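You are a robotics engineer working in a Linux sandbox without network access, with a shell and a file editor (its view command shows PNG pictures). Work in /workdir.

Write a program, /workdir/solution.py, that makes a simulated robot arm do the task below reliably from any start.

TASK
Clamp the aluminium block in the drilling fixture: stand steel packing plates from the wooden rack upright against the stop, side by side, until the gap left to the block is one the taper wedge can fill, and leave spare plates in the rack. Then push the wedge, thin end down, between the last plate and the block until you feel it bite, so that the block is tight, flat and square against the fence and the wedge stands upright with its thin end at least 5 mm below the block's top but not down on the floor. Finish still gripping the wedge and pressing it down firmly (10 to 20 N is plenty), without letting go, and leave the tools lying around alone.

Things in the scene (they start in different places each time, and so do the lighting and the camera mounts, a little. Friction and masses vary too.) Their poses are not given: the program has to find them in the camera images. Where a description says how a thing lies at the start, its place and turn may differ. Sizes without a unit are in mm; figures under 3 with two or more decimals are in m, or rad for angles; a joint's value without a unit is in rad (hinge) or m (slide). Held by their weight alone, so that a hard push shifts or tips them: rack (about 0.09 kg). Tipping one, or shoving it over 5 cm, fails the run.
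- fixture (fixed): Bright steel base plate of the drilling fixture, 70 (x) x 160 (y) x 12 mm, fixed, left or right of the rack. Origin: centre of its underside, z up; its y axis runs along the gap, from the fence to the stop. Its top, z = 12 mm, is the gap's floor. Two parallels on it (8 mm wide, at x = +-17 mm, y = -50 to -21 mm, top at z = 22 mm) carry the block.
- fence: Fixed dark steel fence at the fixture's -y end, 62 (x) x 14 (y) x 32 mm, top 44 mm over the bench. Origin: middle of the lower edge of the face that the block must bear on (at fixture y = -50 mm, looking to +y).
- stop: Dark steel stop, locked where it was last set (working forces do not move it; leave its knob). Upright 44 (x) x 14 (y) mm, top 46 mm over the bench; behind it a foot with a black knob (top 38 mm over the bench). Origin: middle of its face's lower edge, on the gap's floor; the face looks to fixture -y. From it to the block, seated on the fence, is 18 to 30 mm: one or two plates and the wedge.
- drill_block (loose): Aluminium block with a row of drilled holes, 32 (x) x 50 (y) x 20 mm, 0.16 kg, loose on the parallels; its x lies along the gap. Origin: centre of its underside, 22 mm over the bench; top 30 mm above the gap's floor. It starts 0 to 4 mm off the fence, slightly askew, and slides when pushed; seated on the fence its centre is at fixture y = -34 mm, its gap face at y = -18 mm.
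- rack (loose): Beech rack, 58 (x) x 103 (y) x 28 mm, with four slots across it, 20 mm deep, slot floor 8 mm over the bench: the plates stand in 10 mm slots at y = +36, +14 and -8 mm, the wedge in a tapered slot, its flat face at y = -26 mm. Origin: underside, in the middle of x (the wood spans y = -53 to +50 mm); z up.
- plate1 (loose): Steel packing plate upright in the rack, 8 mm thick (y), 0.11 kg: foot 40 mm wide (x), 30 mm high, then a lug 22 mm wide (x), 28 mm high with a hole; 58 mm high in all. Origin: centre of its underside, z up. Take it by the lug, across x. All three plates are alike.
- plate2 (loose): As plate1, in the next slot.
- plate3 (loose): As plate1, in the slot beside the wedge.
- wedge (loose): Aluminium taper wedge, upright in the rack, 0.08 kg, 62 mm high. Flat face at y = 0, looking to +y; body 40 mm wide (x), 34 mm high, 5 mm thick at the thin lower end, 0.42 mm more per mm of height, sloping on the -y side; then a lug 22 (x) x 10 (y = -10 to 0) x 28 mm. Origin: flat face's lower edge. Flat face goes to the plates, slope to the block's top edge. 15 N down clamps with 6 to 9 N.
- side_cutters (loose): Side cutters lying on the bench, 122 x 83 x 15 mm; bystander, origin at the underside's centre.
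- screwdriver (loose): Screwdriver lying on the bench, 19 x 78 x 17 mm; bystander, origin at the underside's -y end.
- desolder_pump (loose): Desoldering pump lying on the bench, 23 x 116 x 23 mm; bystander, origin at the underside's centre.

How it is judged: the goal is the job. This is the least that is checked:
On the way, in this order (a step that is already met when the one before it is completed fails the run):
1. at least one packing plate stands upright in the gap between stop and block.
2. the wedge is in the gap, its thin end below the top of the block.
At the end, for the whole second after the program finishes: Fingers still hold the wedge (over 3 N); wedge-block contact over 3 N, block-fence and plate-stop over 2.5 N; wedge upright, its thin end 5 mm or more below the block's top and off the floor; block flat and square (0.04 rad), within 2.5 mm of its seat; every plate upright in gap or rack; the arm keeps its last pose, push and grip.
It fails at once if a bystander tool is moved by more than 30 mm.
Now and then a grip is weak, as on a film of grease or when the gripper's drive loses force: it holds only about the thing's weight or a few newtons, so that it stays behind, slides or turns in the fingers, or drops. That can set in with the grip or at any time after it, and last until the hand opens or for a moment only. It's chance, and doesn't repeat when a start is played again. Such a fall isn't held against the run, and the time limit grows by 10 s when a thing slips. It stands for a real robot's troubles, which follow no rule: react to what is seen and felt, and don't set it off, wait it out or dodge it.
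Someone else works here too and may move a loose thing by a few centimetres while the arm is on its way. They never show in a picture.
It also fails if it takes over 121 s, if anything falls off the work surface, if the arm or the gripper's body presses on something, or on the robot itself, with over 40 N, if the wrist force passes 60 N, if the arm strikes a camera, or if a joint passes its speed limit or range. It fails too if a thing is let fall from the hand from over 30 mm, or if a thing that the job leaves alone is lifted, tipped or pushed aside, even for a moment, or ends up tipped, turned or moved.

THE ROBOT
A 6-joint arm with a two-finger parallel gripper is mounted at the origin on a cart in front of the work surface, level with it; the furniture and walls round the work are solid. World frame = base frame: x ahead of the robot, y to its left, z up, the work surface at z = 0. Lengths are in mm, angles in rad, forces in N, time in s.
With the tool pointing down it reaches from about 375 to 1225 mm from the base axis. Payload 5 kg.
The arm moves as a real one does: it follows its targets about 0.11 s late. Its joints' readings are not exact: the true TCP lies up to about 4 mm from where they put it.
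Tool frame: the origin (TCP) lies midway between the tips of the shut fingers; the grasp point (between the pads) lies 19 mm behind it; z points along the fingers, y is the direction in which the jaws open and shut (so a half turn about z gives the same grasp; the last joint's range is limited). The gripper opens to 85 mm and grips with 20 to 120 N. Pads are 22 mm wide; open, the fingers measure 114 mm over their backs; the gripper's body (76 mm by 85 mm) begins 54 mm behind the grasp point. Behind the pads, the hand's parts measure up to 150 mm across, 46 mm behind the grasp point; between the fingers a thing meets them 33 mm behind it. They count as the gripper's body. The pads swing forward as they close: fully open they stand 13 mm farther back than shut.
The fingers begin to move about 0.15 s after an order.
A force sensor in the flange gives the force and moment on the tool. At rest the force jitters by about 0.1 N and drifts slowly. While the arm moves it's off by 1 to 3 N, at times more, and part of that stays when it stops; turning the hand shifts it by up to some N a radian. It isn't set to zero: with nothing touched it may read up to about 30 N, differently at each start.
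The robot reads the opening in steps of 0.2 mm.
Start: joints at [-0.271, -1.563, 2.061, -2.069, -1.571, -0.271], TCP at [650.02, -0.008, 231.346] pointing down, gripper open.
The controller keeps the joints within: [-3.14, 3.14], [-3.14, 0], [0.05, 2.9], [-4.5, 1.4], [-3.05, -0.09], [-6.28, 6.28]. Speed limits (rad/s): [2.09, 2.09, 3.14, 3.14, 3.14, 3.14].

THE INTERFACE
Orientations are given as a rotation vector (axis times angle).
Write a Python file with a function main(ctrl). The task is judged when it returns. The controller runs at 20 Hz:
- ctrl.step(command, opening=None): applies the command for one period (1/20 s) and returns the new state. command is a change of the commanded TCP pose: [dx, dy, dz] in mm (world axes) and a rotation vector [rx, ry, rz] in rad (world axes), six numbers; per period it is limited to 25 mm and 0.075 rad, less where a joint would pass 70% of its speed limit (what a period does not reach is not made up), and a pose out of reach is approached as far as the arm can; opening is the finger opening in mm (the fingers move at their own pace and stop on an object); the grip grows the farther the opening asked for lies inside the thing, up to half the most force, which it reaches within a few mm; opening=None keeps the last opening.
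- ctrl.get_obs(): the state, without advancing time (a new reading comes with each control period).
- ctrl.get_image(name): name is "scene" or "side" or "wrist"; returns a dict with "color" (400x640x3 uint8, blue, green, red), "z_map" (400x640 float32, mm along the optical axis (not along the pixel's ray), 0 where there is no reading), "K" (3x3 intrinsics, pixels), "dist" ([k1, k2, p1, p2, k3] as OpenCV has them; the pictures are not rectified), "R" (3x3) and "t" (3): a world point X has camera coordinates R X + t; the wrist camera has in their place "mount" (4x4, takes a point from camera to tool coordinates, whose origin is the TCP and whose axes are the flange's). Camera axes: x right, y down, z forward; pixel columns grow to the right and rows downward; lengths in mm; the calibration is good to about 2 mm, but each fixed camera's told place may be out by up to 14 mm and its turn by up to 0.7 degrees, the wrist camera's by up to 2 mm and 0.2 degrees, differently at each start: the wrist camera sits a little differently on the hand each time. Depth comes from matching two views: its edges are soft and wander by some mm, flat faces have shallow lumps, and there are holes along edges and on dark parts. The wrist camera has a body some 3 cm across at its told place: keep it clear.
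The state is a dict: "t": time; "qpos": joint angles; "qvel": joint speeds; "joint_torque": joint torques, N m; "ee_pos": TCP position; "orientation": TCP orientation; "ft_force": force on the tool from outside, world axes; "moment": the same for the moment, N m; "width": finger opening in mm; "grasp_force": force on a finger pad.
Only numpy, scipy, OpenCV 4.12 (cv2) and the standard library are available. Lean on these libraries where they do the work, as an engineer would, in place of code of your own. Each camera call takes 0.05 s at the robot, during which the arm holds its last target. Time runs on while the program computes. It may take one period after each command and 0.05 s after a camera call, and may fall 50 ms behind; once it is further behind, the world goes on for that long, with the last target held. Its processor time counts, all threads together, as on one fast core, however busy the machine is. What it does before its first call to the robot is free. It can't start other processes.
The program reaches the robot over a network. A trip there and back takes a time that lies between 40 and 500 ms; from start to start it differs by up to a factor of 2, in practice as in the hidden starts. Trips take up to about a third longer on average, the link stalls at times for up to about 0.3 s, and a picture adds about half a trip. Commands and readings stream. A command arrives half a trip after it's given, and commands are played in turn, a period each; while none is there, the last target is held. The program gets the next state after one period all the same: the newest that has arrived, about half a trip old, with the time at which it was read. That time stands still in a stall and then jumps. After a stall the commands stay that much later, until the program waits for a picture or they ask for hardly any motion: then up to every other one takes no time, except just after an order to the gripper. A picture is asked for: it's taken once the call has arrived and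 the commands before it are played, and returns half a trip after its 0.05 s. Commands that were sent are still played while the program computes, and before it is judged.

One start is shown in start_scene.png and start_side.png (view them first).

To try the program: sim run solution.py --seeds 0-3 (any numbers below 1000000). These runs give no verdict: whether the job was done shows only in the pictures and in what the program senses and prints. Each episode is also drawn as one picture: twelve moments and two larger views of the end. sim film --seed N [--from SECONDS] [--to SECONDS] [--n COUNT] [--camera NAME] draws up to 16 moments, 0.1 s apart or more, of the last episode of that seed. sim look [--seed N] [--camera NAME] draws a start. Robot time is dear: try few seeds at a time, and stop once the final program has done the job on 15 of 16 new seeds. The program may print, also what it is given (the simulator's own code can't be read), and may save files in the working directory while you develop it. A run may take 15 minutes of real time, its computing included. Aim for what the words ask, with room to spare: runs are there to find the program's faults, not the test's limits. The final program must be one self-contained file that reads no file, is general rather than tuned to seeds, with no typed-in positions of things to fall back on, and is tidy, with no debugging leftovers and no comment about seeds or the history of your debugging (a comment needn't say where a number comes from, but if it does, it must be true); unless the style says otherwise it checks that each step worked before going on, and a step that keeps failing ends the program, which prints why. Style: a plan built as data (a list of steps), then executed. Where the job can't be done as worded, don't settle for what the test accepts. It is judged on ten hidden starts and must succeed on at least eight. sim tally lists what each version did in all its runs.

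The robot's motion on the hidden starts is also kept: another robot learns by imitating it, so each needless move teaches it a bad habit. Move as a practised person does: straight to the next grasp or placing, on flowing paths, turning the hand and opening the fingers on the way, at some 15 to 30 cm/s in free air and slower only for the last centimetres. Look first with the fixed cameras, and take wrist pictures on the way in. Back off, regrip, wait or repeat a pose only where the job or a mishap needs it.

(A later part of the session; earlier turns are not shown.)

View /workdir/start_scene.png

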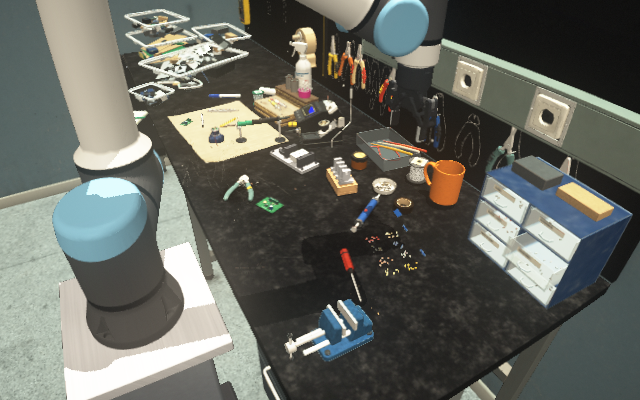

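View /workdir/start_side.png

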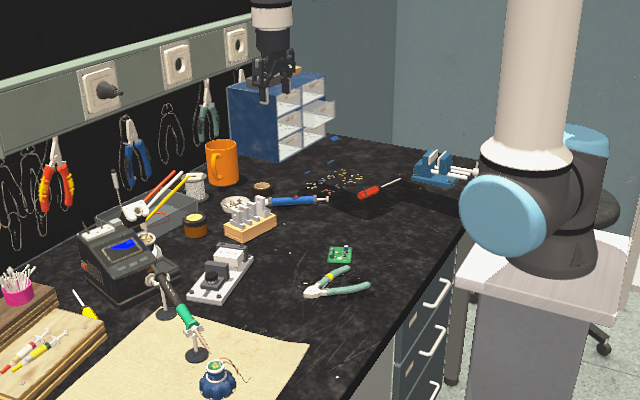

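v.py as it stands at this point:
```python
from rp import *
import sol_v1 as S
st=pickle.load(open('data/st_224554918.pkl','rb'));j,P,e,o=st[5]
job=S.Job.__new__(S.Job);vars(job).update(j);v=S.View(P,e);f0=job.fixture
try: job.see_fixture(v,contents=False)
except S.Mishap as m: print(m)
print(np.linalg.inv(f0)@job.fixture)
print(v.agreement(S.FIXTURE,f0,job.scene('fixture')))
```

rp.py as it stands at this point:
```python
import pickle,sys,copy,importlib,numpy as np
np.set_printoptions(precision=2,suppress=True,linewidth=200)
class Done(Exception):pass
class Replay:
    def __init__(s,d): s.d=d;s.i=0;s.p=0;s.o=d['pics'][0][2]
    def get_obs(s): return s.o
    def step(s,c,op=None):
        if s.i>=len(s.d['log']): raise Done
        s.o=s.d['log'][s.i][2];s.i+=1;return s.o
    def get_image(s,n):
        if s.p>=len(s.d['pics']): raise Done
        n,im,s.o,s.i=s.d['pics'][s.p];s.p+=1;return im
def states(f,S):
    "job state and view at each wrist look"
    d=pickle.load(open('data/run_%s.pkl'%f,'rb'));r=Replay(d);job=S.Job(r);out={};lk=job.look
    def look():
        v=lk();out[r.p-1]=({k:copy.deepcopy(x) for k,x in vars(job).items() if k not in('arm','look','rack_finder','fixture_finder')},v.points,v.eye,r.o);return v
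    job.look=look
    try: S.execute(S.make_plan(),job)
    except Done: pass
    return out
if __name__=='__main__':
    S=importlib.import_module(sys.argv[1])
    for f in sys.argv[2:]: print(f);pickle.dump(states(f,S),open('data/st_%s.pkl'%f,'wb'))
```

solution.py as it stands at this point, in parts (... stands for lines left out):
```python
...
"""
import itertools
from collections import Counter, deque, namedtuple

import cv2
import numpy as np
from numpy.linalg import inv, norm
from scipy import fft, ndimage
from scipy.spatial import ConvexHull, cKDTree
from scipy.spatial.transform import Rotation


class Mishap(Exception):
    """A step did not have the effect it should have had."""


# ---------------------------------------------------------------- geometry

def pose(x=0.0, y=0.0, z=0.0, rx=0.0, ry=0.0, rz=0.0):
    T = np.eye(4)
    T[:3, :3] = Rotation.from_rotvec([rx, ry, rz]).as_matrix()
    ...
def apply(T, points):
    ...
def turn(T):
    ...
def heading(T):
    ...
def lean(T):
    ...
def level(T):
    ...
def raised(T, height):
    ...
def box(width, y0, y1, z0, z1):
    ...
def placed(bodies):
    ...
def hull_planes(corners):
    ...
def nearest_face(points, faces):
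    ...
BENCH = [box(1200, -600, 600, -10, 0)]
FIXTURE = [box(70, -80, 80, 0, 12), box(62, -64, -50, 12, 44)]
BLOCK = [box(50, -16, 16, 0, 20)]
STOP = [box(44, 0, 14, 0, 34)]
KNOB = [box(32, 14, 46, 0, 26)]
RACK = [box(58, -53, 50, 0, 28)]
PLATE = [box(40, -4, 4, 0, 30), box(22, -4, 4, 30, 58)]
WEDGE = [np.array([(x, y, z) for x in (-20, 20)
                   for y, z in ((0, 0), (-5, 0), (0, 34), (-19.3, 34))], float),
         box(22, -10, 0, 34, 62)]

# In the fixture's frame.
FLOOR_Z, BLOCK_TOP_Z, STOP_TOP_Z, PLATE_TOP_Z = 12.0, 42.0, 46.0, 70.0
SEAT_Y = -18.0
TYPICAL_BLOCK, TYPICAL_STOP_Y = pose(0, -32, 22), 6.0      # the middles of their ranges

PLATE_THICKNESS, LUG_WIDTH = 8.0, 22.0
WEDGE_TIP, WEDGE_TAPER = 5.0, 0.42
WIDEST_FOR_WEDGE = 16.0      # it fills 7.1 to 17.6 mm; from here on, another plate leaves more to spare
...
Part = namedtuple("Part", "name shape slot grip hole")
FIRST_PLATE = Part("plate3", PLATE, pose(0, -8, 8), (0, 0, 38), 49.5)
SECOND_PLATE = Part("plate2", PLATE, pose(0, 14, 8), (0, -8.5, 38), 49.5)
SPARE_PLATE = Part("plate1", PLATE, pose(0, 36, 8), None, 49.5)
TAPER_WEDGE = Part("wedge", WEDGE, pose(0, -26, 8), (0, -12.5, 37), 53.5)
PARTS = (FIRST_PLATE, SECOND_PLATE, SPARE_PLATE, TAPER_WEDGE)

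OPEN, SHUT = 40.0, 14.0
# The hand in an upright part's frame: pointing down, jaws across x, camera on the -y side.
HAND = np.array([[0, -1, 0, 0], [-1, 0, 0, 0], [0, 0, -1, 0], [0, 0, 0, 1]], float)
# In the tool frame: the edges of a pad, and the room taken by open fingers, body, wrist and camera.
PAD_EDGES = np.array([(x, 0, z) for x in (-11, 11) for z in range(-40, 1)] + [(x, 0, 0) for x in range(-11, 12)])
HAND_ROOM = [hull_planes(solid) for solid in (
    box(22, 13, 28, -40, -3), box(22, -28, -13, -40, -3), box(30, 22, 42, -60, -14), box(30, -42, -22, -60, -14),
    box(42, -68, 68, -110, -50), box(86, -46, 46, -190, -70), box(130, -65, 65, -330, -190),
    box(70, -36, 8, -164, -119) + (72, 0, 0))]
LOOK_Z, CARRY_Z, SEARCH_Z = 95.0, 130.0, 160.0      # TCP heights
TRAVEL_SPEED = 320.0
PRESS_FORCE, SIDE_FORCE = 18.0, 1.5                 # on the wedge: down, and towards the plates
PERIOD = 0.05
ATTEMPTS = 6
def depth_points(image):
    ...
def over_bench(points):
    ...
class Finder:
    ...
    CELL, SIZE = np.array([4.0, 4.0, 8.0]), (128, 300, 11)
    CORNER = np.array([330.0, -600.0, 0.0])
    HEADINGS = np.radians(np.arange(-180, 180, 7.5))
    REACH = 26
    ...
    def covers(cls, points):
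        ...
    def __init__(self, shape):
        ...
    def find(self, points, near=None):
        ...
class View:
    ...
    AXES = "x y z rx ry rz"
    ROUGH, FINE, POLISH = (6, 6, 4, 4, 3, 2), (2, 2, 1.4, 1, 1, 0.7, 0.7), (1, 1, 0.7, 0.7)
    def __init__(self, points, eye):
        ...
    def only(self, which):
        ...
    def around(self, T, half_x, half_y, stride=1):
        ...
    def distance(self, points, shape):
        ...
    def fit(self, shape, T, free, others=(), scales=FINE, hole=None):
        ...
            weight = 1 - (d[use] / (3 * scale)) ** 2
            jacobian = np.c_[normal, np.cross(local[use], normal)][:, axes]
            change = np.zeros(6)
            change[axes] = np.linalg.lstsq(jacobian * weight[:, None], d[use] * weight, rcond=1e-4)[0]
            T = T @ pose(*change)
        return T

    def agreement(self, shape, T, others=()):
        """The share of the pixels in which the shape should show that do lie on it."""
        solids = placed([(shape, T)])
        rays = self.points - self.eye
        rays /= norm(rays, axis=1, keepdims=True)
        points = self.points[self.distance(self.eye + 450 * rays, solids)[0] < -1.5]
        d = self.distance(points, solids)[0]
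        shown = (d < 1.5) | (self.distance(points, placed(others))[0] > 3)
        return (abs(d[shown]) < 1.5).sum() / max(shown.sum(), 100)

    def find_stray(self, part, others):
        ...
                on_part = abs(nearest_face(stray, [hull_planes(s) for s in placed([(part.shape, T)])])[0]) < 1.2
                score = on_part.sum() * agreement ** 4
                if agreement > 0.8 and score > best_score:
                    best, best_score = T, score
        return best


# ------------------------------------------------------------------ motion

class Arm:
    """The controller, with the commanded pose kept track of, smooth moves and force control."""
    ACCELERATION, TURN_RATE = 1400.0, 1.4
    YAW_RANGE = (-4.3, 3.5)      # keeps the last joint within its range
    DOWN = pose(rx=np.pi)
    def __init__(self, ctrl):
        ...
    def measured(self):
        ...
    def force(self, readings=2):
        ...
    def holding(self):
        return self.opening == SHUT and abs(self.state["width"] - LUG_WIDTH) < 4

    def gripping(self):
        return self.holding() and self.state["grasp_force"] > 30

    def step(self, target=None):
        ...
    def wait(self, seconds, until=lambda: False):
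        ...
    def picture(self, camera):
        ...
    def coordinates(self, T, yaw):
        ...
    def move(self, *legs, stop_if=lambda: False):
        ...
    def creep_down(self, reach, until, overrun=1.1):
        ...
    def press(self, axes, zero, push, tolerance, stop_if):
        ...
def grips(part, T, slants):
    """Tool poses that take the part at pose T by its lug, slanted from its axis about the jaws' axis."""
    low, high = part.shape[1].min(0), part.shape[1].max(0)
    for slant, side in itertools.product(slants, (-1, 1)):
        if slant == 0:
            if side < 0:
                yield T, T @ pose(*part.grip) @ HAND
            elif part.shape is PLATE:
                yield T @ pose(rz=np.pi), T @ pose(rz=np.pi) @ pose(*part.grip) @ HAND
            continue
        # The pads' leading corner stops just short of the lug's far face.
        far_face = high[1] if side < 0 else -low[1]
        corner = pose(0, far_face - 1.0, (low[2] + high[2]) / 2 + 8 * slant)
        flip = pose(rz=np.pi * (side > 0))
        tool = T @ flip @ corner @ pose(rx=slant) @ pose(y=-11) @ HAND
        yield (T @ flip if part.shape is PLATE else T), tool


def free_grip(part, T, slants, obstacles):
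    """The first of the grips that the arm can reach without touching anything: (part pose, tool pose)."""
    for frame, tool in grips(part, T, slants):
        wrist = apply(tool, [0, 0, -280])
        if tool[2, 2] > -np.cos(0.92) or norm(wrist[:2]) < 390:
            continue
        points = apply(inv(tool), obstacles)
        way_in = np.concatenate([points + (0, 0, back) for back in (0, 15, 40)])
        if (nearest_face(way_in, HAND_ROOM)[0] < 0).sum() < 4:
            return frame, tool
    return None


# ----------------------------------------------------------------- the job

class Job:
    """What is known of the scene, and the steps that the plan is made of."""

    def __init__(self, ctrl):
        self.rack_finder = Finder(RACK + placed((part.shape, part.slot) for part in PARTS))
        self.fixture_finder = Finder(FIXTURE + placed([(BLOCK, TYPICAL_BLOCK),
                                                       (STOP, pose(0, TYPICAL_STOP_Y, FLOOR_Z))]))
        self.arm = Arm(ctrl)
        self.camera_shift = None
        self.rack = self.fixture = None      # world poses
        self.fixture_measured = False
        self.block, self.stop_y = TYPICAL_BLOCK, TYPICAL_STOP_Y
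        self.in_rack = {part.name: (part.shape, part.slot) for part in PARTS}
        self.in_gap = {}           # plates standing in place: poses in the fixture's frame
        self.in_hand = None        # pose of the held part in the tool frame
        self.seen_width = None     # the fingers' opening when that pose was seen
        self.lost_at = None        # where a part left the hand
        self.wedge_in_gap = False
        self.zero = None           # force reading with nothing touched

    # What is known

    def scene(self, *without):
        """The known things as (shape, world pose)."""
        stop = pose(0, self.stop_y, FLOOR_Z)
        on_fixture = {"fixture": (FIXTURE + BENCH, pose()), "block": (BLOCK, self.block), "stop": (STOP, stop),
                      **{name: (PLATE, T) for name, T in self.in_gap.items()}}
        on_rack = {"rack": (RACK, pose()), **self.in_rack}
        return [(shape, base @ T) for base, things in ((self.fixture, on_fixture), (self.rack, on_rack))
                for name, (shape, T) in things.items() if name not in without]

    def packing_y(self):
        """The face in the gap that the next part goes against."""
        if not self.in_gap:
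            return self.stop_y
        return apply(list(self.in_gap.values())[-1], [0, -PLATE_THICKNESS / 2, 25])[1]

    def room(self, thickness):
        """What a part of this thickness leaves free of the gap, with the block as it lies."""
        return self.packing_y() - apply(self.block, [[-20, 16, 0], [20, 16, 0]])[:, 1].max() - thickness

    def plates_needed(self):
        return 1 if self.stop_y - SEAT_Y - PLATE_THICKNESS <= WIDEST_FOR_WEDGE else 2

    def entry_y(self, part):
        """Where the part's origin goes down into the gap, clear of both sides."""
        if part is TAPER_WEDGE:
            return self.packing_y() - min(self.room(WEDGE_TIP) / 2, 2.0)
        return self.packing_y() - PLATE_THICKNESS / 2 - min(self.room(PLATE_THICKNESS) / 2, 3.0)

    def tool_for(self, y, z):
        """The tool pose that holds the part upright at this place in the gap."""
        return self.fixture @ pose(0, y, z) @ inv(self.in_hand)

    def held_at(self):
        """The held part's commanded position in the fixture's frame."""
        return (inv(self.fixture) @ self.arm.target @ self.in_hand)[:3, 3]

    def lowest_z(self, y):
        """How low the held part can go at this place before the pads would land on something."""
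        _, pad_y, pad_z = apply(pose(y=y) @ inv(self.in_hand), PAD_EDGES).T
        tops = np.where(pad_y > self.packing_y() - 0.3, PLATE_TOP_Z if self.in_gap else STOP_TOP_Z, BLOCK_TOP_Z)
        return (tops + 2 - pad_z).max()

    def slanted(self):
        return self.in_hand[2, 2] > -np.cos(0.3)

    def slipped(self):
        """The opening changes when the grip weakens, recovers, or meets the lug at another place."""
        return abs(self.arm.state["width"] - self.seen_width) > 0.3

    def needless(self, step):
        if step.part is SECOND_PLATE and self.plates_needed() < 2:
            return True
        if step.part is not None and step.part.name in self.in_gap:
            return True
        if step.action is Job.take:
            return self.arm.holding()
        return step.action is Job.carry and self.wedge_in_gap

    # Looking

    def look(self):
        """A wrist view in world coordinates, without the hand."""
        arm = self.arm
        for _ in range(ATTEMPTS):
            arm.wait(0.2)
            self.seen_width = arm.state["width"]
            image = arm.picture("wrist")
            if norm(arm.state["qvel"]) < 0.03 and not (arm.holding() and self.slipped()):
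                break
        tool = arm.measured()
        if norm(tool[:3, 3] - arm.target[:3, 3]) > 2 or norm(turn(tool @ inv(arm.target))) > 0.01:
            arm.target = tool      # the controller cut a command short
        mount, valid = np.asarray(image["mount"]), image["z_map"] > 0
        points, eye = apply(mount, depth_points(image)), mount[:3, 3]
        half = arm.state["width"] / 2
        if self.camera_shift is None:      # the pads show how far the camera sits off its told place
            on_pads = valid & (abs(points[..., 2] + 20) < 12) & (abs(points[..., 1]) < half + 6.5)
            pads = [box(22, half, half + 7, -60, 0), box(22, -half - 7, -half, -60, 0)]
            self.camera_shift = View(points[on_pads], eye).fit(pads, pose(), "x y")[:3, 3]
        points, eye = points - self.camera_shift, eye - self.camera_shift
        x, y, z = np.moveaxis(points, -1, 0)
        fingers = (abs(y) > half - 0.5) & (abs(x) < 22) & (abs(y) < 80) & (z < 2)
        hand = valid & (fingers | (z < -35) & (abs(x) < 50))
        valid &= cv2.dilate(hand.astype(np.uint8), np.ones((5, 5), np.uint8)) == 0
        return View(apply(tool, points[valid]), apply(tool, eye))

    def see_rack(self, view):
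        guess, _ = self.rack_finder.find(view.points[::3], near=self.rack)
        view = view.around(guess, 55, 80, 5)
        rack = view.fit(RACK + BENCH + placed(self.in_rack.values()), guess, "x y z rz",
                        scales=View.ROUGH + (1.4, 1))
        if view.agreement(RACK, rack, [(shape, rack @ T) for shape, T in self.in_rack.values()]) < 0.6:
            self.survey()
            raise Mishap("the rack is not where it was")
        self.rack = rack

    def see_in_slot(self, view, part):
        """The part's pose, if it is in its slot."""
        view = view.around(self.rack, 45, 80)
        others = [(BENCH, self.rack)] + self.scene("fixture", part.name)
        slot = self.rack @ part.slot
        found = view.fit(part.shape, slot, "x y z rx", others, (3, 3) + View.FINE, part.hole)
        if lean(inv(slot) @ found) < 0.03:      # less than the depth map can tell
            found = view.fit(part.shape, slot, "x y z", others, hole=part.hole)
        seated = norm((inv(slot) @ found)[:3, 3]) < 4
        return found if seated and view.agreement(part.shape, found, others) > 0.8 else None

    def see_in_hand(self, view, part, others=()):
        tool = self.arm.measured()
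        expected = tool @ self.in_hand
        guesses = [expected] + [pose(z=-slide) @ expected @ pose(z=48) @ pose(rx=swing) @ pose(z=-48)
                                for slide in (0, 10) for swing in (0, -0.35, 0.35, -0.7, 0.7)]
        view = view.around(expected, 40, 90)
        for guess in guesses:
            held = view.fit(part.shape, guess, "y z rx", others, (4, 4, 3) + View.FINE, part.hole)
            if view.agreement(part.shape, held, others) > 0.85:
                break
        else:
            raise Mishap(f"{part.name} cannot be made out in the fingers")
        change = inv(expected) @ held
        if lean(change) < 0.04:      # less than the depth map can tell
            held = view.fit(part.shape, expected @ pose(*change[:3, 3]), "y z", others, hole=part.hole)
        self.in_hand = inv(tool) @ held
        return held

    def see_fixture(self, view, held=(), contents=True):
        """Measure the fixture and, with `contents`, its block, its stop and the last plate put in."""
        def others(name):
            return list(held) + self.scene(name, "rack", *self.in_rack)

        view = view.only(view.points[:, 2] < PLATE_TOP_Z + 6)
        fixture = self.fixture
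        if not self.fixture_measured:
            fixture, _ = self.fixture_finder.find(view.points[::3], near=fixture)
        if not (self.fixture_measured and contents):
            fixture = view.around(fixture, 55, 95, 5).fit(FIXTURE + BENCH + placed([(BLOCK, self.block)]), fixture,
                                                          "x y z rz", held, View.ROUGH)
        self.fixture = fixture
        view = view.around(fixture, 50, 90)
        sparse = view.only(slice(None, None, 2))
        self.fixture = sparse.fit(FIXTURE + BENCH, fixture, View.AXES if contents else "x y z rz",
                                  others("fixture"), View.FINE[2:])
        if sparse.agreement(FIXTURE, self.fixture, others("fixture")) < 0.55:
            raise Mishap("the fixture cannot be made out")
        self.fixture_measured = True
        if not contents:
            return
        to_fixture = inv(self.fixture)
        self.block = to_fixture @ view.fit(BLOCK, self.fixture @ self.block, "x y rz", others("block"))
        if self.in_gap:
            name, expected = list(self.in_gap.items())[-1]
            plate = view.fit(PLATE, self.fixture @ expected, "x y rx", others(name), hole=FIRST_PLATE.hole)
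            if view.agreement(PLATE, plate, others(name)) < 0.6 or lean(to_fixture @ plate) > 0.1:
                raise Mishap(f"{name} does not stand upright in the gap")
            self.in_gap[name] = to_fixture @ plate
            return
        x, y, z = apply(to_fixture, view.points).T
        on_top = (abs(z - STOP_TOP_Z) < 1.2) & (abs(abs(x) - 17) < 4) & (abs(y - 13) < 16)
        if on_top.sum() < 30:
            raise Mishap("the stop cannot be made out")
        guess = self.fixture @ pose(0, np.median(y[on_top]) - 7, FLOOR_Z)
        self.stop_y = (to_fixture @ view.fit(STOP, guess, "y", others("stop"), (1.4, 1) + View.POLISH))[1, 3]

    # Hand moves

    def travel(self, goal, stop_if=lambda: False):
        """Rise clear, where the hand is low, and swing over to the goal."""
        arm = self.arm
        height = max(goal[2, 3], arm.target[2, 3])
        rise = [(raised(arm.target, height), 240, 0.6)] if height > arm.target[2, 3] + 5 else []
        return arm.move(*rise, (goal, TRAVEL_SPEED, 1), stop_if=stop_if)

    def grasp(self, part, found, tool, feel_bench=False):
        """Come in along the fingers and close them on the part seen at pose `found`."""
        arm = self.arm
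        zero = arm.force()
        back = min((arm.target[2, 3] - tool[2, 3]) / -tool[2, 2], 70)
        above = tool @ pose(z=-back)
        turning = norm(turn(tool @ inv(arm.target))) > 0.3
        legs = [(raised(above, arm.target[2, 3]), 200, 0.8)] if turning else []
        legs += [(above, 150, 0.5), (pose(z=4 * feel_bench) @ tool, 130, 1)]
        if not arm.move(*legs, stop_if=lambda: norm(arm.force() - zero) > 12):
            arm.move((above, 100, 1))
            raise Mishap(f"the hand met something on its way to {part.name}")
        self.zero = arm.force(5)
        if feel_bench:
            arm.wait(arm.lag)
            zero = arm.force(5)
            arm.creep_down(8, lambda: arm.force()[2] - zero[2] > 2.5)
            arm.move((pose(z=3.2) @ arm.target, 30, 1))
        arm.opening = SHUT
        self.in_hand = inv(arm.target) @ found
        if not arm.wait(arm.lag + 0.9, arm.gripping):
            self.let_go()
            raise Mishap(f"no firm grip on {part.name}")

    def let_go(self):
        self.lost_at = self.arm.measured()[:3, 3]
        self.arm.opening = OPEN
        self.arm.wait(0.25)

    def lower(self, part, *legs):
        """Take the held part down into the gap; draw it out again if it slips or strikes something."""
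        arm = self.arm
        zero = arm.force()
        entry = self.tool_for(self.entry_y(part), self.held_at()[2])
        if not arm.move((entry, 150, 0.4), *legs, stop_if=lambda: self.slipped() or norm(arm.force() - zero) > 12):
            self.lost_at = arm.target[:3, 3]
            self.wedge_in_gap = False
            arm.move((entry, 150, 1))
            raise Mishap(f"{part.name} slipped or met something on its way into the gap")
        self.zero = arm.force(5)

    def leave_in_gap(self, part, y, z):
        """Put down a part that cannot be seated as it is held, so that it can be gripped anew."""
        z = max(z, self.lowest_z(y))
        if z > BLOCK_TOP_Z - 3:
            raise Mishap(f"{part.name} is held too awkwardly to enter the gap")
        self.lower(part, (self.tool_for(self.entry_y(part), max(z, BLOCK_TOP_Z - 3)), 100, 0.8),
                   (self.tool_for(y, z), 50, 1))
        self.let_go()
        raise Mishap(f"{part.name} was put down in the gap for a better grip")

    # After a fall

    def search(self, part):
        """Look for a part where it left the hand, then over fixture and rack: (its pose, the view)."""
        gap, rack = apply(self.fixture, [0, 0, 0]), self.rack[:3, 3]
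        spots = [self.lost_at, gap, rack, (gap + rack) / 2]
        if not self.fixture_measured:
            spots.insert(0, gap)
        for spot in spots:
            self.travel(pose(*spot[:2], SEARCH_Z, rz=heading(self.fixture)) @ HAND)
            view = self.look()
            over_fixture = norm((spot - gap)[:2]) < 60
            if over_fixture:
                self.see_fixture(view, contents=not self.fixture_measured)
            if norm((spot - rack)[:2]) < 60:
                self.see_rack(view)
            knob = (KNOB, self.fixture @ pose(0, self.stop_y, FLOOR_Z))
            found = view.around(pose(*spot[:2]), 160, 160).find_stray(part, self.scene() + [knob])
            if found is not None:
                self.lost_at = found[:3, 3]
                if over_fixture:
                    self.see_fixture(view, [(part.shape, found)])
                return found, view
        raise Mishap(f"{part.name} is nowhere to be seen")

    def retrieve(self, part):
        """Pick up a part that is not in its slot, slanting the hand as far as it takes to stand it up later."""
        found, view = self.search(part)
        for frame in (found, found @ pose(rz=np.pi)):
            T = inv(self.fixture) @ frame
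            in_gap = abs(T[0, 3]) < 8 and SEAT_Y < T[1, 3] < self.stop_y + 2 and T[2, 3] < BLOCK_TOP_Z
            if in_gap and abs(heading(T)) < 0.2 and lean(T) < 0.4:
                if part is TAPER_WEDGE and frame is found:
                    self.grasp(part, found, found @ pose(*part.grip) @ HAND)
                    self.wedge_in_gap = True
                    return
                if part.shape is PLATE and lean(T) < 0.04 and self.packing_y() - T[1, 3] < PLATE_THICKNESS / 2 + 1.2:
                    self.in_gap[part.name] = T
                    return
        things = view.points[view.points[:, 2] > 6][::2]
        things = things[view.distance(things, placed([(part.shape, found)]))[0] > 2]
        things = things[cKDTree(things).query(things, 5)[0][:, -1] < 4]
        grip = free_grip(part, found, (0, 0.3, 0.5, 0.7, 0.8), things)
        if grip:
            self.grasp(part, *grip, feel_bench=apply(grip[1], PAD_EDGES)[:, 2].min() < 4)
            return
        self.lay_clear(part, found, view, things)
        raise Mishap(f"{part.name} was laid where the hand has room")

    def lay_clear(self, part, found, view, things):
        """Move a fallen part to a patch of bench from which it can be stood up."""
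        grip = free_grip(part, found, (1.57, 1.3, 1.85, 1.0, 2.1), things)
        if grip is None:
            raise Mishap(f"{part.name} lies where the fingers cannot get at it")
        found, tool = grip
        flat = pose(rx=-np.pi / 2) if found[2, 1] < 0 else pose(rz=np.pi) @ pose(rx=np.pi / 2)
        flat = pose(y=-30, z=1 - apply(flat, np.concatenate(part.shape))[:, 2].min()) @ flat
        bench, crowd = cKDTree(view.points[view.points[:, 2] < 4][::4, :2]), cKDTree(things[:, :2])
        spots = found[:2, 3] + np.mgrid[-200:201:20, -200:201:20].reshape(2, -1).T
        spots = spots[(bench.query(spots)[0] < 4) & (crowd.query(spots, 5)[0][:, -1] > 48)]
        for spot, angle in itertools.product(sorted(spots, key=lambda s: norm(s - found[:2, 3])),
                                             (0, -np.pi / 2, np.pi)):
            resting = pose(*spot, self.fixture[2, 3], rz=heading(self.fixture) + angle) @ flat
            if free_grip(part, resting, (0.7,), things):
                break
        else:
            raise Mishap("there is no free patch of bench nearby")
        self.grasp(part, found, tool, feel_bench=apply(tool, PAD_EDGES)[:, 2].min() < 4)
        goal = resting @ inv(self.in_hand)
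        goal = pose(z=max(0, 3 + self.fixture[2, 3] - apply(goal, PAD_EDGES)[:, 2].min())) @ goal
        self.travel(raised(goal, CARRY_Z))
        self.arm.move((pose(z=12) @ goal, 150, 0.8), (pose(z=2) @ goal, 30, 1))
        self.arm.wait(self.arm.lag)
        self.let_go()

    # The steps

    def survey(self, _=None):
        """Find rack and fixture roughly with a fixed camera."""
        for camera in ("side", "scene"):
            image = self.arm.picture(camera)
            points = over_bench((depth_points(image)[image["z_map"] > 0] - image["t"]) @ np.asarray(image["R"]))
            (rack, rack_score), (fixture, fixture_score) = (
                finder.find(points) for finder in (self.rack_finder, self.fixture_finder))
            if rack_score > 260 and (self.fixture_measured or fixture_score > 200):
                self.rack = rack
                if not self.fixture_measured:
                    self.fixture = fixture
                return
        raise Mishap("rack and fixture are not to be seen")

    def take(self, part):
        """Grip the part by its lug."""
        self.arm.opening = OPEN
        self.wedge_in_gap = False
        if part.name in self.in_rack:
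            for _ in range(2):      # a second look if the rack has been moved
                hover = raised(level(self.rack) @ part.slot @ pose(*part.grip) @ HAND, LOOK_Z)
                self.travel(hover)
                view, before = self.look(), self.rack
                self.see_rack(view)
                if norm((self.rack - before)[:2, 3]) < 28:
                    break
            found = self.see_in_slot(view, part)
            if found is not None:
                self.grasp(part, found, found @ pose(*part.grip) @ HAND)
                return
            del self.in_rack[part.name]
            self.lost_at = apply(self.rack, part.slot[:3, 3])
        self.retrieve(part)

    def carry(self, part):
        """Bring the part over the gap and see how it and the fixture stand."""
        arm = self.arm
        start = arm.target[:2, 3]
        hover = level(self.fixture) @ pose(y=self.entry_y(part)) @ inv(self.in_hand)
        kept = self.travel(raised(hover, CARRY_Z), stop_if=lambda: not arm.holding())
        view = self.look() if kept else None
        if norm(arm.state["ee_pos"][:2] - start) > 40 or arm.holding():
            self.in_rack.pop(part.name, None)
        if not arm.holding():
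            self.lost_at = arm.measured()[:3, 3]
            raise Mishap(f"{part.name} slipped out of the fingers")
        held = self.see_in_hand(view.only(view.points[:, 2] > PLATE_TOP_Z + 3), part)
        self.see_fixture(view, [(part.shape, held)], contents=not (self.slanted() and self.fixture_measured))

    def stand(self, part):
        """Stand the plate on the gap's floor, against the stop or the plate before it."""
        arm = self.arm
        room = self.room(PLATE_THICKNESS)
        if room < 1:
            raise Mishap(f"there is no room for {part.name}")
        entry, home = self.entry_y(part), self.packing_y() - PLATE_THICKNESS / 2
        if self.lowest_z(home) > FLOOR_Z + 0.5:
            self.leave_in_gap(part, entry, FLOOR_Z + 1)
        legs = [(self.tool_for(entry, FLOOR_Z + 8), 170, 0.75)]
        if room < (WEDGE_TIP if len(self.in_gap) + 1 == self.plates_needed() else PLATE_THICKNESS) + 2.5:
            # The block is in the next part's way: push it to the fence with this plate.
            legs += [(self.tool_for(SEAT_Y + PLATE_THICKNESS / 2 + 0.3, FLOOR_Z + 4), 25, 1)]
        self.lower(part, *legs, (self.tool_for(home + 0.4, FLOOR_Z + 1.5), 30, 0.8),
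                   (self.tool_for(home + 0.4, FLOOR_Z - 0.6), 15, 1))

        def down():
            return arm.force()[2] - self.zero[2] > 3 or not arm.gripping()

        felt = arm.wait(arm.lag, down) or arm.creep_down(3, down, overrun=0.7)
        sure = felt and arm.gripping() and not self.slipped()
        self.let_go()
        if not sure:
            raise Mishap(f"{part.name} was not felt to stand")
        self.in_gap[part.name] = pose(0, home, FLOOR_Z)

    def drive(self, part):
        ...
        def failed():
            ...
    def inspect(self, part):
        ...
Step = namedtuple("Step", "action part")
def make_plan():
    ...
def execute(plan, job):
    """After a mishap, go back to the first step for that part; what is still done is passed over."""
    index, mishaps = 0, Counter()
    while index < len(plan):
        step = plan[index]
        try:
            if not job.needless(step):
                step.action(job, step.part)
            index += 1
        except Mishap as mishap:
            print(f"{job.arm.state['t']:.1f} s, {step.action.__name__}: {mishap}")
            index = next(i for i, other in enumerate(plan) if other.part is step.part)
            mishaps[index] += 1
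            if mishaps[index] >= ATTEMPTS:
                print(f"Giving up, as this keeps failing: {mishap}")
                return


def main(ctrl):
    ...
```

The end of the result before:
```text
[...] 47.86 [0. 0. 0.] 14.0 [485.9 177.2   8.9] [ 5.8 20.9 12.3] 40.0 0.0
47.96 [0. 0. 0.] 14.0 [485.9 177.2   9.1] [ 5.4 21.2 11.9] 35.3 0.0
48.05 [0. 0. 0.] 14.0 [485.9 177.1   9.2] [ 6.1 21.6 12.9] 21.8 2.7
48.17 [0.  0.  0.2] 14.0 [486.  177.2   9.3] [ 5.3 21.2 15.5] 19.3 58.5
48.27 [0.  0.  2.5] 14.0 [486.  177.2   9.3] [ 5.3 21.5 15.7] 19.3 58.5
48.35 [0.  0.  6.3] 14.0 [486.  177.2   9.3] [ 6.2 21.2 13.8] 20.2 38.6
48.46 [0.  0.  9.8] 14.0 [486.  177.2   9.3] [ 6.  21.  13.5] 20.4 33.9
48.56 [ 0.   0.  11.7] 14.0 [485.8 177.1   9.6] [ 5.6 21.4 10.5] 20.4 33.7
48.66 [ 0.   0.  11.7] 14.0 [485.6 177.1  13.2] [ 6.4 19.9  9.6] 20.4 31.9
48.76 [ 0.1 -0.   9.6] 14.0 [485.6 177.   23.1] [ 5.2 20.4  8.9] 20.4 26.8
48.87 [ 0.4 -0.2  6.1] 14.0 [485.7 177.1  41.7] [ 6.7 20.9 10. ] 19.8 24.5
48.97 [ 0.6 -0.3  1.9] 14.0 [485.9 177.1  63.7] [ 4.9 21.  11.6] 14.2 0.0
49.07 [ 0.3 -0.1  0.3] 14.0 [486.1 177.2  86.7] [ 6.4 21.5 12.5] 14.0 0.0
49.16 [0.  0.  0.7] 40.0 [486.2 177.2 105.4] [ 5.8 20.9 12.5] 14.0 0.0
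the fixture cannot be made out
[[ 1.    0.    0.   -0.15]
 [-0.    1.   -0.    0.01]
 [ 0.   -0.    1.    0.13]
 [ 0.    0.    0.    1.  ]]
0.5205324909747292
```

```bash
cd /workdir; python3 - <<'E'
s=open('solution.py').read()
def rep(a,b):
    global s
    assert s.count(a)==1,a
    s=s.replace(a,b)
def between(a,b,new):
    global s
    i=s.index(a);j=s.index(b,i);s=s[:i]+new+s[j:]
rep('''    """A step did not have the effect it should have had."""
''','''    """A step did not have the effect it should have had; `part` names another part to see to first."""

    def __init__(self, message, part=None):
        super().__init__(message)
        self.part = part
''')
rep("from scipy import fft, ndimage","from scipy import fft, sparse")
rep("from scipy.spatial import ConvexHull","from scipy.sparse.csgraph import connected_components\nfrom scipy.spatial import ConvexHull")
s=s.replace("sparse = view.only","thinned = view.only").replace("sparse.fit(FIXTURE","thinned.fit(FIXTURE")
rep('''if sparse.agreement(FIXTURE, self.fixture, others("fixture")) < 0.55:''','''if thinned.agreement(FIXTURE, self.fixture) < 0.85:''')
rep('''# In the fixture's frame.
''','''# The broad faces by which a fallen part is recognised, as (middle, normal).
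PLATE_FACES = [((0, -4, 25), (0, -1, 0)), ((20, 0, 15), (1, 0, 0))]
WEDGE_FACES = [((0, 0, 27), (0, 1, 0)), ((0, -12, 17), (0, -0.92, -0.39)), ((0, -10, 48), (0, -1, 0)),
               ((20, -7, 20), (1, 0, 0)), ((-20, -7, 20), (-1, 0, 0))]

# In the fixture's frame.
''')
between("    def agreement(self","# ------------------------------------------------------------------ motion",'''    def agreement(self, shape, T, others=None):
        """The share of the pixels in which the shape should show that do lie on it.

        Only `others` may hide the shape; if they are not given, anything may.
        """
        solids = placed([(shape, T)])
        rays = self.points - self.eye
        rays /= norm(rays, axis=1, keepdims=True)
        points = self.points[self.distance(self.eye + 520 * rays, solids)[0] < -2]
        d = self.distance(points, solids)[0]
        shown = d < 1.5
        if others is not None:
            shown |= self.distance(points, placed(others))[0] > 3
        return (abs(d[shown]) < 1.5).sum() / max(shown.sum(), 100)

    def find_stray(self, part, others, near):
        """The pose of a part lying anyhow among the known things, or None; of two, the one closer to `near`."""
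        stray = self.points[(self.points[:, 2] > 4) & (self.points[:, 2] < 110)]
        stray = stray[self.distance(stray, placed(others))[0] > 1.5]
        bench_z = np.median(self.points[self.points[:, 2] < 4, 2])
        patches = sorted(flat_patches(stray), key=lambda patch: norm((patch[0].mean(0) - near)[:2]))
        for patch, normal in patches:
            centre = patch.mean(0)
            normal = normal * np.sign(normal @ (self.eye - centre))
            close = self.around(pose(*centre), 65, 65)
            lump = stray[norm(stray - centre, axis=1) < 45]
            lump, trials = View(lump[::len(lump) // 250 + 1], self.eye), []
            faces = WEDGE_FACES if part.shape is WEDGE else PLATE_FACES
            for (middle, facing), spin in itertools.product(faces, np.arange(8) * np.pi / 4):
                rotation = Rotation.from_rotvec(spin * normal) * Rotation.align_vectors([normal], [facing])[0]
                T = pose(*centre, *rotation.as_rotvec()) @ pose(*np.negative(middle))
                if apply(T, np.concatenate(part.shape))[:, 2].min() > bench_z - 12:
                    T = lump.fit(part.shape, T, self.AXES, scales=(4, 3, 2, 1.4))
                    trials.append((-lump.support(part.shape, T), len(trials), T))
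            fits = [close.fit(part.shape, T, self.AXES, others, (3, 3) + self.FINE, part.hole)
                    for _, _, T in sorted(trials)[:3]]
            for T in sorted(fits, key=lambda T: -close.agreement(part.shape, T, others)):
                if (apply(T, np.concatenate(part.shape))[:, 2].min() > bench_z - 2.5
                        and close.agreement(part.shape, T, others) > 0.85
                        and View(patch, self.eye).support(part.shape, T) > 0.85 * len(patch)
                        and View(stray, self.eye).support(part.shape, T) > 300):
                    return T
        return None

    def support(self, shape, T):
        """How many points lie on the shape's surface."""
        faces = [hull_planes(solid) for solid in placed([(shape, T)])]
        return (abs(nearest_face(self.points, faces)[0]) < 1.5).sum()


def flat_patches(points):
    """Connected flat patches of about a part's size, as (points, normal)."""
    if len(points) < 100:
        return
    reach, neighbours = cKDTree(points).query(points, 24)
    spread = points[neighbours] - points[neighbours].mean(1, keepdims=True)
    variance, axes = np.linalg.eigh(np.einsum("nki,nkj->nij", spread, spread) / 24)
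    flat = (variance[:, 0] < 0.3 * variance[:, 1]) & (reach[:, -1] < 6)
    a, b = np.repeat(np.arange(len(points)), 8), neighbours[:, 1:9].ravel()
    joined = flat[a] & flat[b] & (abs((axes[a, :, 0] * axes[b, :, 0]).sum(1)) > 0.98)
    labels = connected_components(sparse.coo_matrix((joined[joined], (a[joined], b[joined])), (len(points),) * 2))[1]
    for label in np.flatnonzero(np.bincount(labels) > 100):
        patch = points[labels == label]
        axes = np.linalg.svd(patch - patch.mean(0), full_matrices=False)[2]
        length, width, depth = np.ptp(patch @ axes.T, axis=0)
        if 15 < length < 80 and width < 60 and depth < 18:
            yield patch, axes[2]


''')
rep("abs(self.state[\"width\"] - LUG_WIDTH) < 4","SHUT + 2 < self.state[\"width\"] < LUG_WIDTH + 4")
rep('self.state["grasp_force"] > 30','self.state["grasp_force"] > FIRM_GRIP')
rep("OPEN, SHUT = 40.0, 14.0\n","OPEN, SHUT = 40.0, 14.0      # finger openings\nFIRM_GRIP = 48.0             # a sound grip reads about 60 N\n")
rep("corner = pose(0, far_face - 1.0,","corner = pose(0, far_face - (1.5 if slant < 1 else 3.5),")
# grasp
rep("def grasp(self, part, found, tool, feel_bench=False):","def grasp(self, part, found, tool):")
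rep("(pose(z=4 * feel_bench) @ tool, 130, 1)","(tool, 130, 1)")
between("        if feel_bench:","        arm.opening = SHUT","")
rep("            self.let_go()\n            raise Mishap(f\"no firm","            self.let_go(part)\n            raise Mishap(f\"no firm")
s=s.replace("self.let_go()","self.let_go(part)")
rep('''    def let_go(self):
        self.lost_at = self.arm.measured()[:3, 3]''','''    def let_go(self, part):
        self.lost_at[part.name] = self.arm.target[:3, 3]''')
rep("self.lost_at = None        # where a part left the hand","self.lost_at = {}          # where parts were last had")
rep("self.lost_at = arm.target[:3, 3]","self.lost_at[part.name] = arm.target[:3, 3]")
rep("self.lost_at = arm.measured()[:3, 3]","self.lost_at[part.name] = arm.measured()[:3, 3]")
rep("self.lost_at = apply(self.rack","self.lost_at[part.name] = apply(self.rack")
rep("        self.fixture_measured = False\n","        self.surroundings = None             # points on the tall things beyond the work\n        self.fixture_measured = False\n")
rep('''                raise Mishap(f"{name} does not stand upright in the gap")
''','''                if self.arm.holding():
                    raise Mishap(f"{name} does not stand upright in the gap")
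                del self.in_gap[name]
                self.lost_at[name] = plate[:3, 3]
                raise Mishap(f"{name} has been knocked over", next(part for part in PARTS if part.name == name))
''')
rep('''            points = over_bench((depth_points(image)[image["z_map"] > 0] - image["t"]) @ np.asarray(image["R"]))
''','''            points = (depth_points(image)[image["z_map"] > 0] - image["t"]) @ np.asarray(image["R"])
            if self.surroundings is None:
                beyond = norm(points[:, :2], axis=1) - norm(self.arm.target[:2, 3])
                self.surroundings = points[(beyond > 130) & (beyond < 400) & (abs(points[:, 2] - 250) < 190)][::3]
            points = over_bench(points)
''')
rep('''other.part is step.part)''','''other.part is (mishap.part or step.part))''')
rep('''        sure = felt and arm.gripping() and not self.slipped()
''','''        sure = felt and arm.gripping() and not (self.slipped() or self.slanted())
''')
rep('was not felt to stand")','may not be standing well")')
between("    def search(self","    # The steps",'''    def search(self, part):
        """Look for a part where it was last had, then over fixture and rack: (its pose, the view)."""
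        gap, rack, last = self.fixture[:3, 3], self.rack[:3, 3], self.lost_at[part.name]
        first = [gap, last] if not self.fixture_measured else [last, gap]
        tried = []
        for spot in first + [(gap + rack) / 2, rack]:
            if any(norm((spot - other)[:2]) < 50 for other in tried):
                continue
            tried.append(spot)
            self.travel(pose(*spot[:2], SEARCH_Z, rz=heading(self.fixture)) @ HAND)
            view = self.look()
            over_fixture = norm((spot - gap)[:2]) < 130
            if over_fixture:
                self.see_fixture(view, contents=not self.fixture_measured)
            if norm((spot - rack)[:2]) < 60:
                self.see_rack(view)
            knob = (KNOB, self.fixture @ pose(0, self.stop_y, FLOOR_Z))
            found = view.around(pose(*spot[:2]), 220, 200).find_stray(part, self.scene() + [knob], last)
            if found is not None:
                self.lost_at[part.name] = found[:3, 3]
                if over_fixture:
                    self.see_fixture(view, [(part.shape, found)])
                if part.shape is PLATE and found[:3, 0] @ self.fixture[:3, 0] < 0:
                    found = found @ pose(rz=np.pi)      # a plate's two faces are alike
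                return found, view
        raise Mishap(f"{part.name} is nowhere to be seen")

    def retrieve(self, part):
        """Pick up a part that is not in its slot, slanting the hand as far as it takes to stand it up later."""
        found, view = self.search(part)
        T = inv(self.fixture) @ found
        if (abs(T[0, 3]) < 7 and SEAT_Y < T[1, 3] < self.packing_y() + 2 and T[2, 3] < BLOCK_TOP_Z - 2
                and abs(heading(T)) < 0.2):
            if part is TAPER_WEDGE and lean(T) < 0.15:
                self.grasp(part, found, found @ pose(*part.grip) @ HAND)
                self.wedge_in_gap = True
                return
            if part.shape is PLATE and lean(T) < 0.04 and self.packing_y() - T[1, 3] < PLATE_THICKNESS / 2 + 1.5:
                self.in_gap[part.name] = T
                return
        things = view.points[view.points[:, 2] > 6][::2]
        things = things[view.distance(things, placed([(part.shape, found)]))[0] > 2]
        things = np.r_[things[cKDTree(things).query(things, 5)[0][:, -1] < 4], self.surroundings]
        grip = free_grip(part, found, (0, 0.3, 0.5, 0.7, 0.8), things)
        if grip:
            self.grasp(part, *grip)
        elif abs(found[2, 0]) > 0.7:
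            self.topple(part, found, things)
            raise Mishap(f"{part.name} stood on its edge and was pushed over")
        else:
            self.lay_clear(part, found, view, things)
            raise Mishap(f"{part.name} was laid where the hand has room")

    def topple(self, part, found, things):
        """Push a part that stands on its edge onto its face, towards the side with more room."""
        foot = apply(found, part.shape[0])
        middle, top = foot.mean(0), foot[:, 2].max()
        crowd = cKDTree(things[things[:, 2] > top - 14, :2])

        def clearance(side):
            line = middle[:2] + np.outer([-28, -14, 14, 28], side * found[:2, 1])
            return min(crowd.query(line)[0].min(), 30)

        side = max((1, -1), key=clearance)
        if clearance(side) < 14:
            raise Mishap(f"{part.name} lies where the fingers cannot get at it")
        way = side * found[:2, 1] / norm(found[:2, 1])
        along = np.arctan(-way[0] / way[1])
        start, end = (pose(*middle[:2] + reach * way, top - 8, rz=along) @ HAND for reach in (-28, 10))
        self.arm.opening = 2.0
        self.arm.move((raised(start, self.arm.target[2, 3]), TRAVEL_SPEED, 0.8), (start, 150, 1), (end, 70, 1))

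    def lay_clear(self, part, found, view, things):
        """Move a fallen part to a patch of bench from which it can be stood up."""
        arm = self.arm
        grip = free_grip(part, found, (1.57, 1.3, 1.85, 1.0, 2.1), things)
        if grip is None:
            raise Mishap(f"{part.name} lies where the fingers cannot get at it")
        found, tool = grip
        flat = pose(rx=-np.pi / 2) if found[2, 1] < 0 else pose(rz=np.pi) @ pose(rx=np.pi / 2)
        flat = pose(y=-30, z=-apply(flat, np.concatenate(part.shape))[:, 2].min()) @ flat
        bench, crowd = cKDTree(view.points[view.points[:, 2] < 4][::4, :2]), cKDTree(things[:, :2])
        spots = found[:2, 3] + np.mgrid[-240:241:20, -240:241:20].reshape(2, -1).T
        spots = spots[(bench.query(spots)[0] < 4) & (crowd.query(spots, 5)[0][:, -1] > 48)]
        for spot, angle in itertools.product(sorted(spots, key=lambda spot: norm(spot - found[:2, 3])),
                                             (0, -np.pi / 2, np.pi)):
            resting = pose(*spot, self.fixture[2, 3], rz=heading(self.fixture) + angle) @ flat
            if free_grip(part, resting, (0.7,), things, margin=6):
                break
        else:
            raise Mishap("there is no free patch of bench nearby")
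        self.grasp(part, found, tool)
        goal = resting @ inv(self.in_hand)
        goal = pose(z=4 + max(0, self.fixture[2, 3] - apply(goal, PAD_EDGES)[:, 2].min())) @ goal
        if self.travel(raised(goal, CARRY_Z), stop_if=lambda: not arm.holding()):
            arm.move((goal, 150, 1))
        self.let_go(part)

''')
between("def free_grip","# ----------------------------------------------------------------- the job",'''def free_grip(part, T, slants, obstacles, margin=0):
    """The first of the grips that the arm can reach without touching anything: (part pose, tool pose)."""
    for frame, tool in grips(part, T, slants):
        wrist = apply(tool, [0, 0, -280])
        if tool[2, 2] > -np.cos(0.92) or norm(wrist[:2]) < 390 + margin:
            continue
        points = apply(inv(tool), obstacles)
        points = points[(abs(points[:, :2]) < 120).all(1) & (points[:, 2] < 10)]
        way_in = np.concatenate([points + (0, 0, back) for back in (0, 15, 40)])
        if (nearest_face(way_in, HAND_ROOM)[0] < margin).sum() < 4:
            return frame, tool
    return None


''')
open('solution.py','w').write(s)
E
sed -i 's/def _fs2(v,p,o):/def _fs2(v,p,o,n):/; s/T=_fs(v,p,o);/T=_fs(v,p,o,n);/' mkdev.sh
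cat > v.py <<'E'
from rp import *
import solution as S,time
from numpy.linalg import inv
for f in ('224644266','224554918','224590305','224677359','224592143'):
  st=pickle.load(open('data/st_%s.pkl'%f,'rb'))
  for k,(j,P,e,o) in st.items():
    if abs(o['ee_pos'][2]-160)>2 or k>9: continue
    job=S.Job.__new__(S.Job);vars(job).update(j);v=S.View(P,e)
    job.in_rack={n:(getattr(S,'WEDGE' if n=='wedge' else 'PLATE'),T) for n,(s,T) in job.in_rack.items()}
    try:
        if np.linalg.norm(o['ee_pos'][:2]-job.fixture[:2,3])<130: job.see_fixture(v,contents=not job.fixture_measured)
    except S.Mishap as m: print(m)
    knob=(S.KNOB,job.fixture@S.pose(0,job.stop_y,12))
    for part in(S.SECOND_PLATE,S.TAPER_WEDGE):
        t=time.time();T=v.around(S.pose(*o['ee_pos'][:2]),220,200).find_stray(part,job.scene()+[knob],o['ee_pos'])
        L=None if T is None else inv(job.fixture)@T
        print(f,k,part.name,None if T is None else (L[:3,3],L[:3,0],L[:3,2]),round(time.time()-t,1))
E
OMP_NUM_THREADS=1 python3 v.py
```

```text
224644266 3 plate2 (array([ 0.02,  1.38, 11.95]), array([ 1.  , -0.01,  0.  ]), array([-0.  , -0.01,  1.  ])) 0.4
224644266 3 wedge (array([-0.02, -2.61,  7.78]), array([-1.  ,  0.01, -0.  ]), array([-0.  , -0.01,  1.  ])) 0.5
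224644266 6 plate2 (array([-0.18, -9.92, 12.81]), array([ 0.99,  0.15, -0.  ]), array([-0.04,  0.29,  0.96])) 0.3
224644266 6 wedge (array([  0.84, -14.92,  10.05]), array([-0.99, -0.15,  0.  ]), array([-0.04,  0.29,  0.95])) 0.4
224644266 7 plate2 (array([91.56,  7.86,  4.08]), array([ 1.  , -0.02,  0.01]), array([0.02, 1.  , 0.  ])) 0.5
224644266 7 wedge (array([  1.2 , -15.15,  10.32]), array([-0.99, -0.16, -0.01]), array([-0.05,  0.3 ,  0.95])) 0.7
224644266 8 plate2 (array([97.65,  0.52,  4.02]), array([-1.  , -0.01,  0.  ]), array([ 0.01, -1.  , -0.  ])) 0.5
224644266 8 wedge (array([  0.92, -16.63,  10.39]), array([-0.99, -0.16,  0.  ]), array([-0.05,  0.32,  0.95])) 0.7
224644266 9 plate2 (array([98.04, -0.39,  4.05]), array([-1.  ,  0.01, -0.  ]), array([-0.01, -1.  , -0.  ])) 0.5
224644266 9 wedge (array([  0.97, -15.64,  10.22]), array([-0.99, -0.14, -0.  ]), array([-0.04,  0.3 ,  0.95])) 0.7
224554918 5 plate2 (array([  3.96, -12.1 ,  45.58]), array([-0.99, -0.11, -0.  ]), array([ 0.11, -0.99,  0.06])) 0.3
224554918 5 wedge (array([ 3.66, -8.06, 49.23]), array([ 0.99,  0.11, -0.  ]), array([ 0.11, -0.99,  0.06])) 0.4
224554918 6 plate2 (array([  3.6 , -12.21,  45.68]), array([-0.99, -0.12,  0.  ]), array([ 0.12, -0.99,  0.06])) 0.3
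224554918 6 wedge (array([ 3.36, -8.22, 49.3 ]), array([ 0.99,  0.12, -0.  ]), array([ 0.12, -0.99,  0.06])) 0.4
224554918 7 plate2 (array([  3.73, -12.24,  45.64]), array([-0.99, -0.12,  0.  ]), array([ 0.12, -0.99,  0.06])) 0.3
224554918 7 wedge (array([ 2.5 , -8.39, 49.29]), array([ 0.99,  0.14, -0.  ]), array([ 0.14, -0.99,  0.06])) 0.4
224554918 8 plate2 (array([  3.92, -12.28,  45.7 ]), array([-0.99, -0.11,  0.01]), array([ 0.11, -0.99,  0.06])) 0.3
224554918 8 wedge (array([ 2.51, -8.7 , 49.39]), array([ 0.99,  0.14, -0.01]), array([ 0.14, -0.99,  0.06])) 0.4
224554918 9 plate2 (array([  3.69, -12.23,  45.65]), array([-0.99, -0.12,  0.  ]), array([ 0.12, -0.99,  0.06])) 0.3
224554918 9 wedge (array([ 3.36, -8.24, 49.3 ]), array([ 0.99,  0.11, -0.01]), array([ 0.11, -0.99,  0.06])) 0.4
Traceback (most recent call last):
  File "/workdir/v.py", line 11, in <module>
    if np.linalg.norm(o['ee_pos'][:2]-job.fixture[:2,3])<130: job.see_fixture(v,contents=not job.fixture_measured)
                                                              ~~~~~~~~~~~~~~~^^^^^^^^^^^^^^^^^^^^^^^^^^^^^^^^^^^^^
  File "/workdir/solution.py", line 624, in see_fixture
    fixture, _ = self.fixture_finder.find(view.points[::3], near=fixture)
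                 ^^^^^^^^^^^^^^^^^^^
AttributeError: 'Job' object has no attribute 'fixture_finder'
```

```bash
cd /workdir; wc -l solution.py; sed -i "s/v=S.View(P,e)$/v=S.View(P,e);job.fixture_measured=True/; s/for f in ('224644266','224554918',/for f in (/; s/k>9/k>12/" v.py; OMP_NUM_THREADS=1 python3 v.py
```

```text
980 solution.py
224590305 4 plate2 (array([145.47,   5.88,  20.16]), array([-0.01, -0.01,  1.  ]), array([0.98, 0.2 , 0.01])) 0.6
224590305 4 wedge (array([ 70.16, 202.69,  61.23]), array([-0.4 , -0.4 ,  0.83]), array([ 0.74, -0.68,  0.02])) 1.2
224590305 5 plate2 None 1.7
224590305 5 wedge (array([195.2 , 264.  ,   1.51]), array([-0.02, -1.  , -0.01]), array([ 0.4 , -0.02,  0.92])) 2.3
224590305 6 plate2 (array([145.51,   5.66,  20.03]), array([-0.  ,  0.02,  1.  ]), array([ 0.98,  0.19, -0.  ])) 0.5
224590305 6 wedge (array([ 68.63, 213.02,  69.35]), array([-0.55, -0.78,  0.31]), array([ 0.77, -0.62, -0.19])) 1.2
224590305 7 plate2 None 0.3
224590305 7 wedge None 0.5
224590305 8 plate2 (array([145.52,   5.42,  19.12]), array([ 0.  , -0.02, -1.  ]), array([ 0.98,  0.19, -0.  ])) 0.6
224590305 8 wedge (array([ 212.01, -137.14,    0.19]), array([ 0.01, -1.  ,  0.  ]), array([0.33, 0.  , 0.94])) 0.5
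224590305 9 plate2 None 1.6
224590305 9 wedge None 2.1
224590305 10 plate2 (array([145.41,   5.29,  19.74]), array([ 0.01, -0.  , -1.  ]), array([0.98, 0.2 , 0.01])) 0.5
224590305 10 wedge (array([ 73.25, 211.73,  73.84]), array([ 0.57,  0.78, -0.28]), array([ 0.82, -0.52,  0.23])) 0.8
224590305 11 plate2 None 0.6
224590305 11 wedge None 0.8
224590305 12 plate2 (array([145.88,   5.14,  19.34]), array([0.  , 0.02, 1.  ]), array([ 0.98,  0.2 , -0.  ])) 0.5
224590305 12 wedge (array([ 211.49, -137.61,    0.15]), array([-0.02, -1.  ,  0.02]), array([0.34, 0.01, 0.94])) 0.5
224677359 5 plate2 (array([ 0.72,  8.59, 14.46]), array([-1.  , -0.  ,  0.01]), array([ 0.01, -0.62,  0.78])) 0.4
224677359 5 wedge (array([ 0.75, 14.22, 13.77]), array([ 1.  ,  0.  , -0.01]), array([ 0.01, -0.62,  0.78])) 0.4
224677359 6 plate2 (array([-115.17,    9.56,    4.24]), array([-0.9 , -0.44, -0.  ]), array([ 0.44, -0.9 , -0.  ])) 0.2
224677359 6 wedge None 1.9
224677359 7 plate2 (array([-115.16,  -20.46,    4.21]), array([ 1.,  0., -0.]), array([-0.,  1., -0.])) 0.2
224677359 7 wedge None 1.9
224677359 8 plate2 (array([-116.06,   39.55,    4.22]), array([0.66, 0.75, 0.  ]), array([-0.75,  0.66,  0.  ])) 0.2
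224677359 8 wedge (array([ 1.3 , 14.15, 13.66]), array([ 1.  , -0.01,  0.  ]), array([-0.01, -0.62,  0.79])) 0.6
224592143 3 plate2 (array([183.7 , -85.74,  20.25]), array([-0.01,  0.  ,  1.  ]), array([-0.47,  0.88, -0.  ])) 0.4
224592143 3 wedge None 1.4
224592143 4 plate2 (array([183.9 , -85.72,  19.93]), array([-0.05, -0.03,  1.  ]), array([-0.45,  0.89,  0.  ])) 0.4
224592143 4 wedge None 1.6
224592143 5 plate2 (array([184.17, -85.21,  19.83]), array([-0.02, -0.01,  1.  ]), array([-0.47,  0.88, -0.  ])) 0.6
224592143 5 wedge None 1.6
224592143 6 plate2 (array([183.76, -85.45,  19.51]), array([-0.  , -0.01,  1.  ]), array([-0.46,  0.89,  0.01])) 0.4
224592143 6 wedge None 1.7
224592143 7 plate2 (array([183.8 , -85.44,  19.67]), array([-0.01, -0.01,  1.  ]), array([-0.46,  0.89,  0.  ])) 0.4
224592143 7 wedge None 1.5
224592143 8 plate2 None 1.0
224592143 8 wedge None 1.3
```

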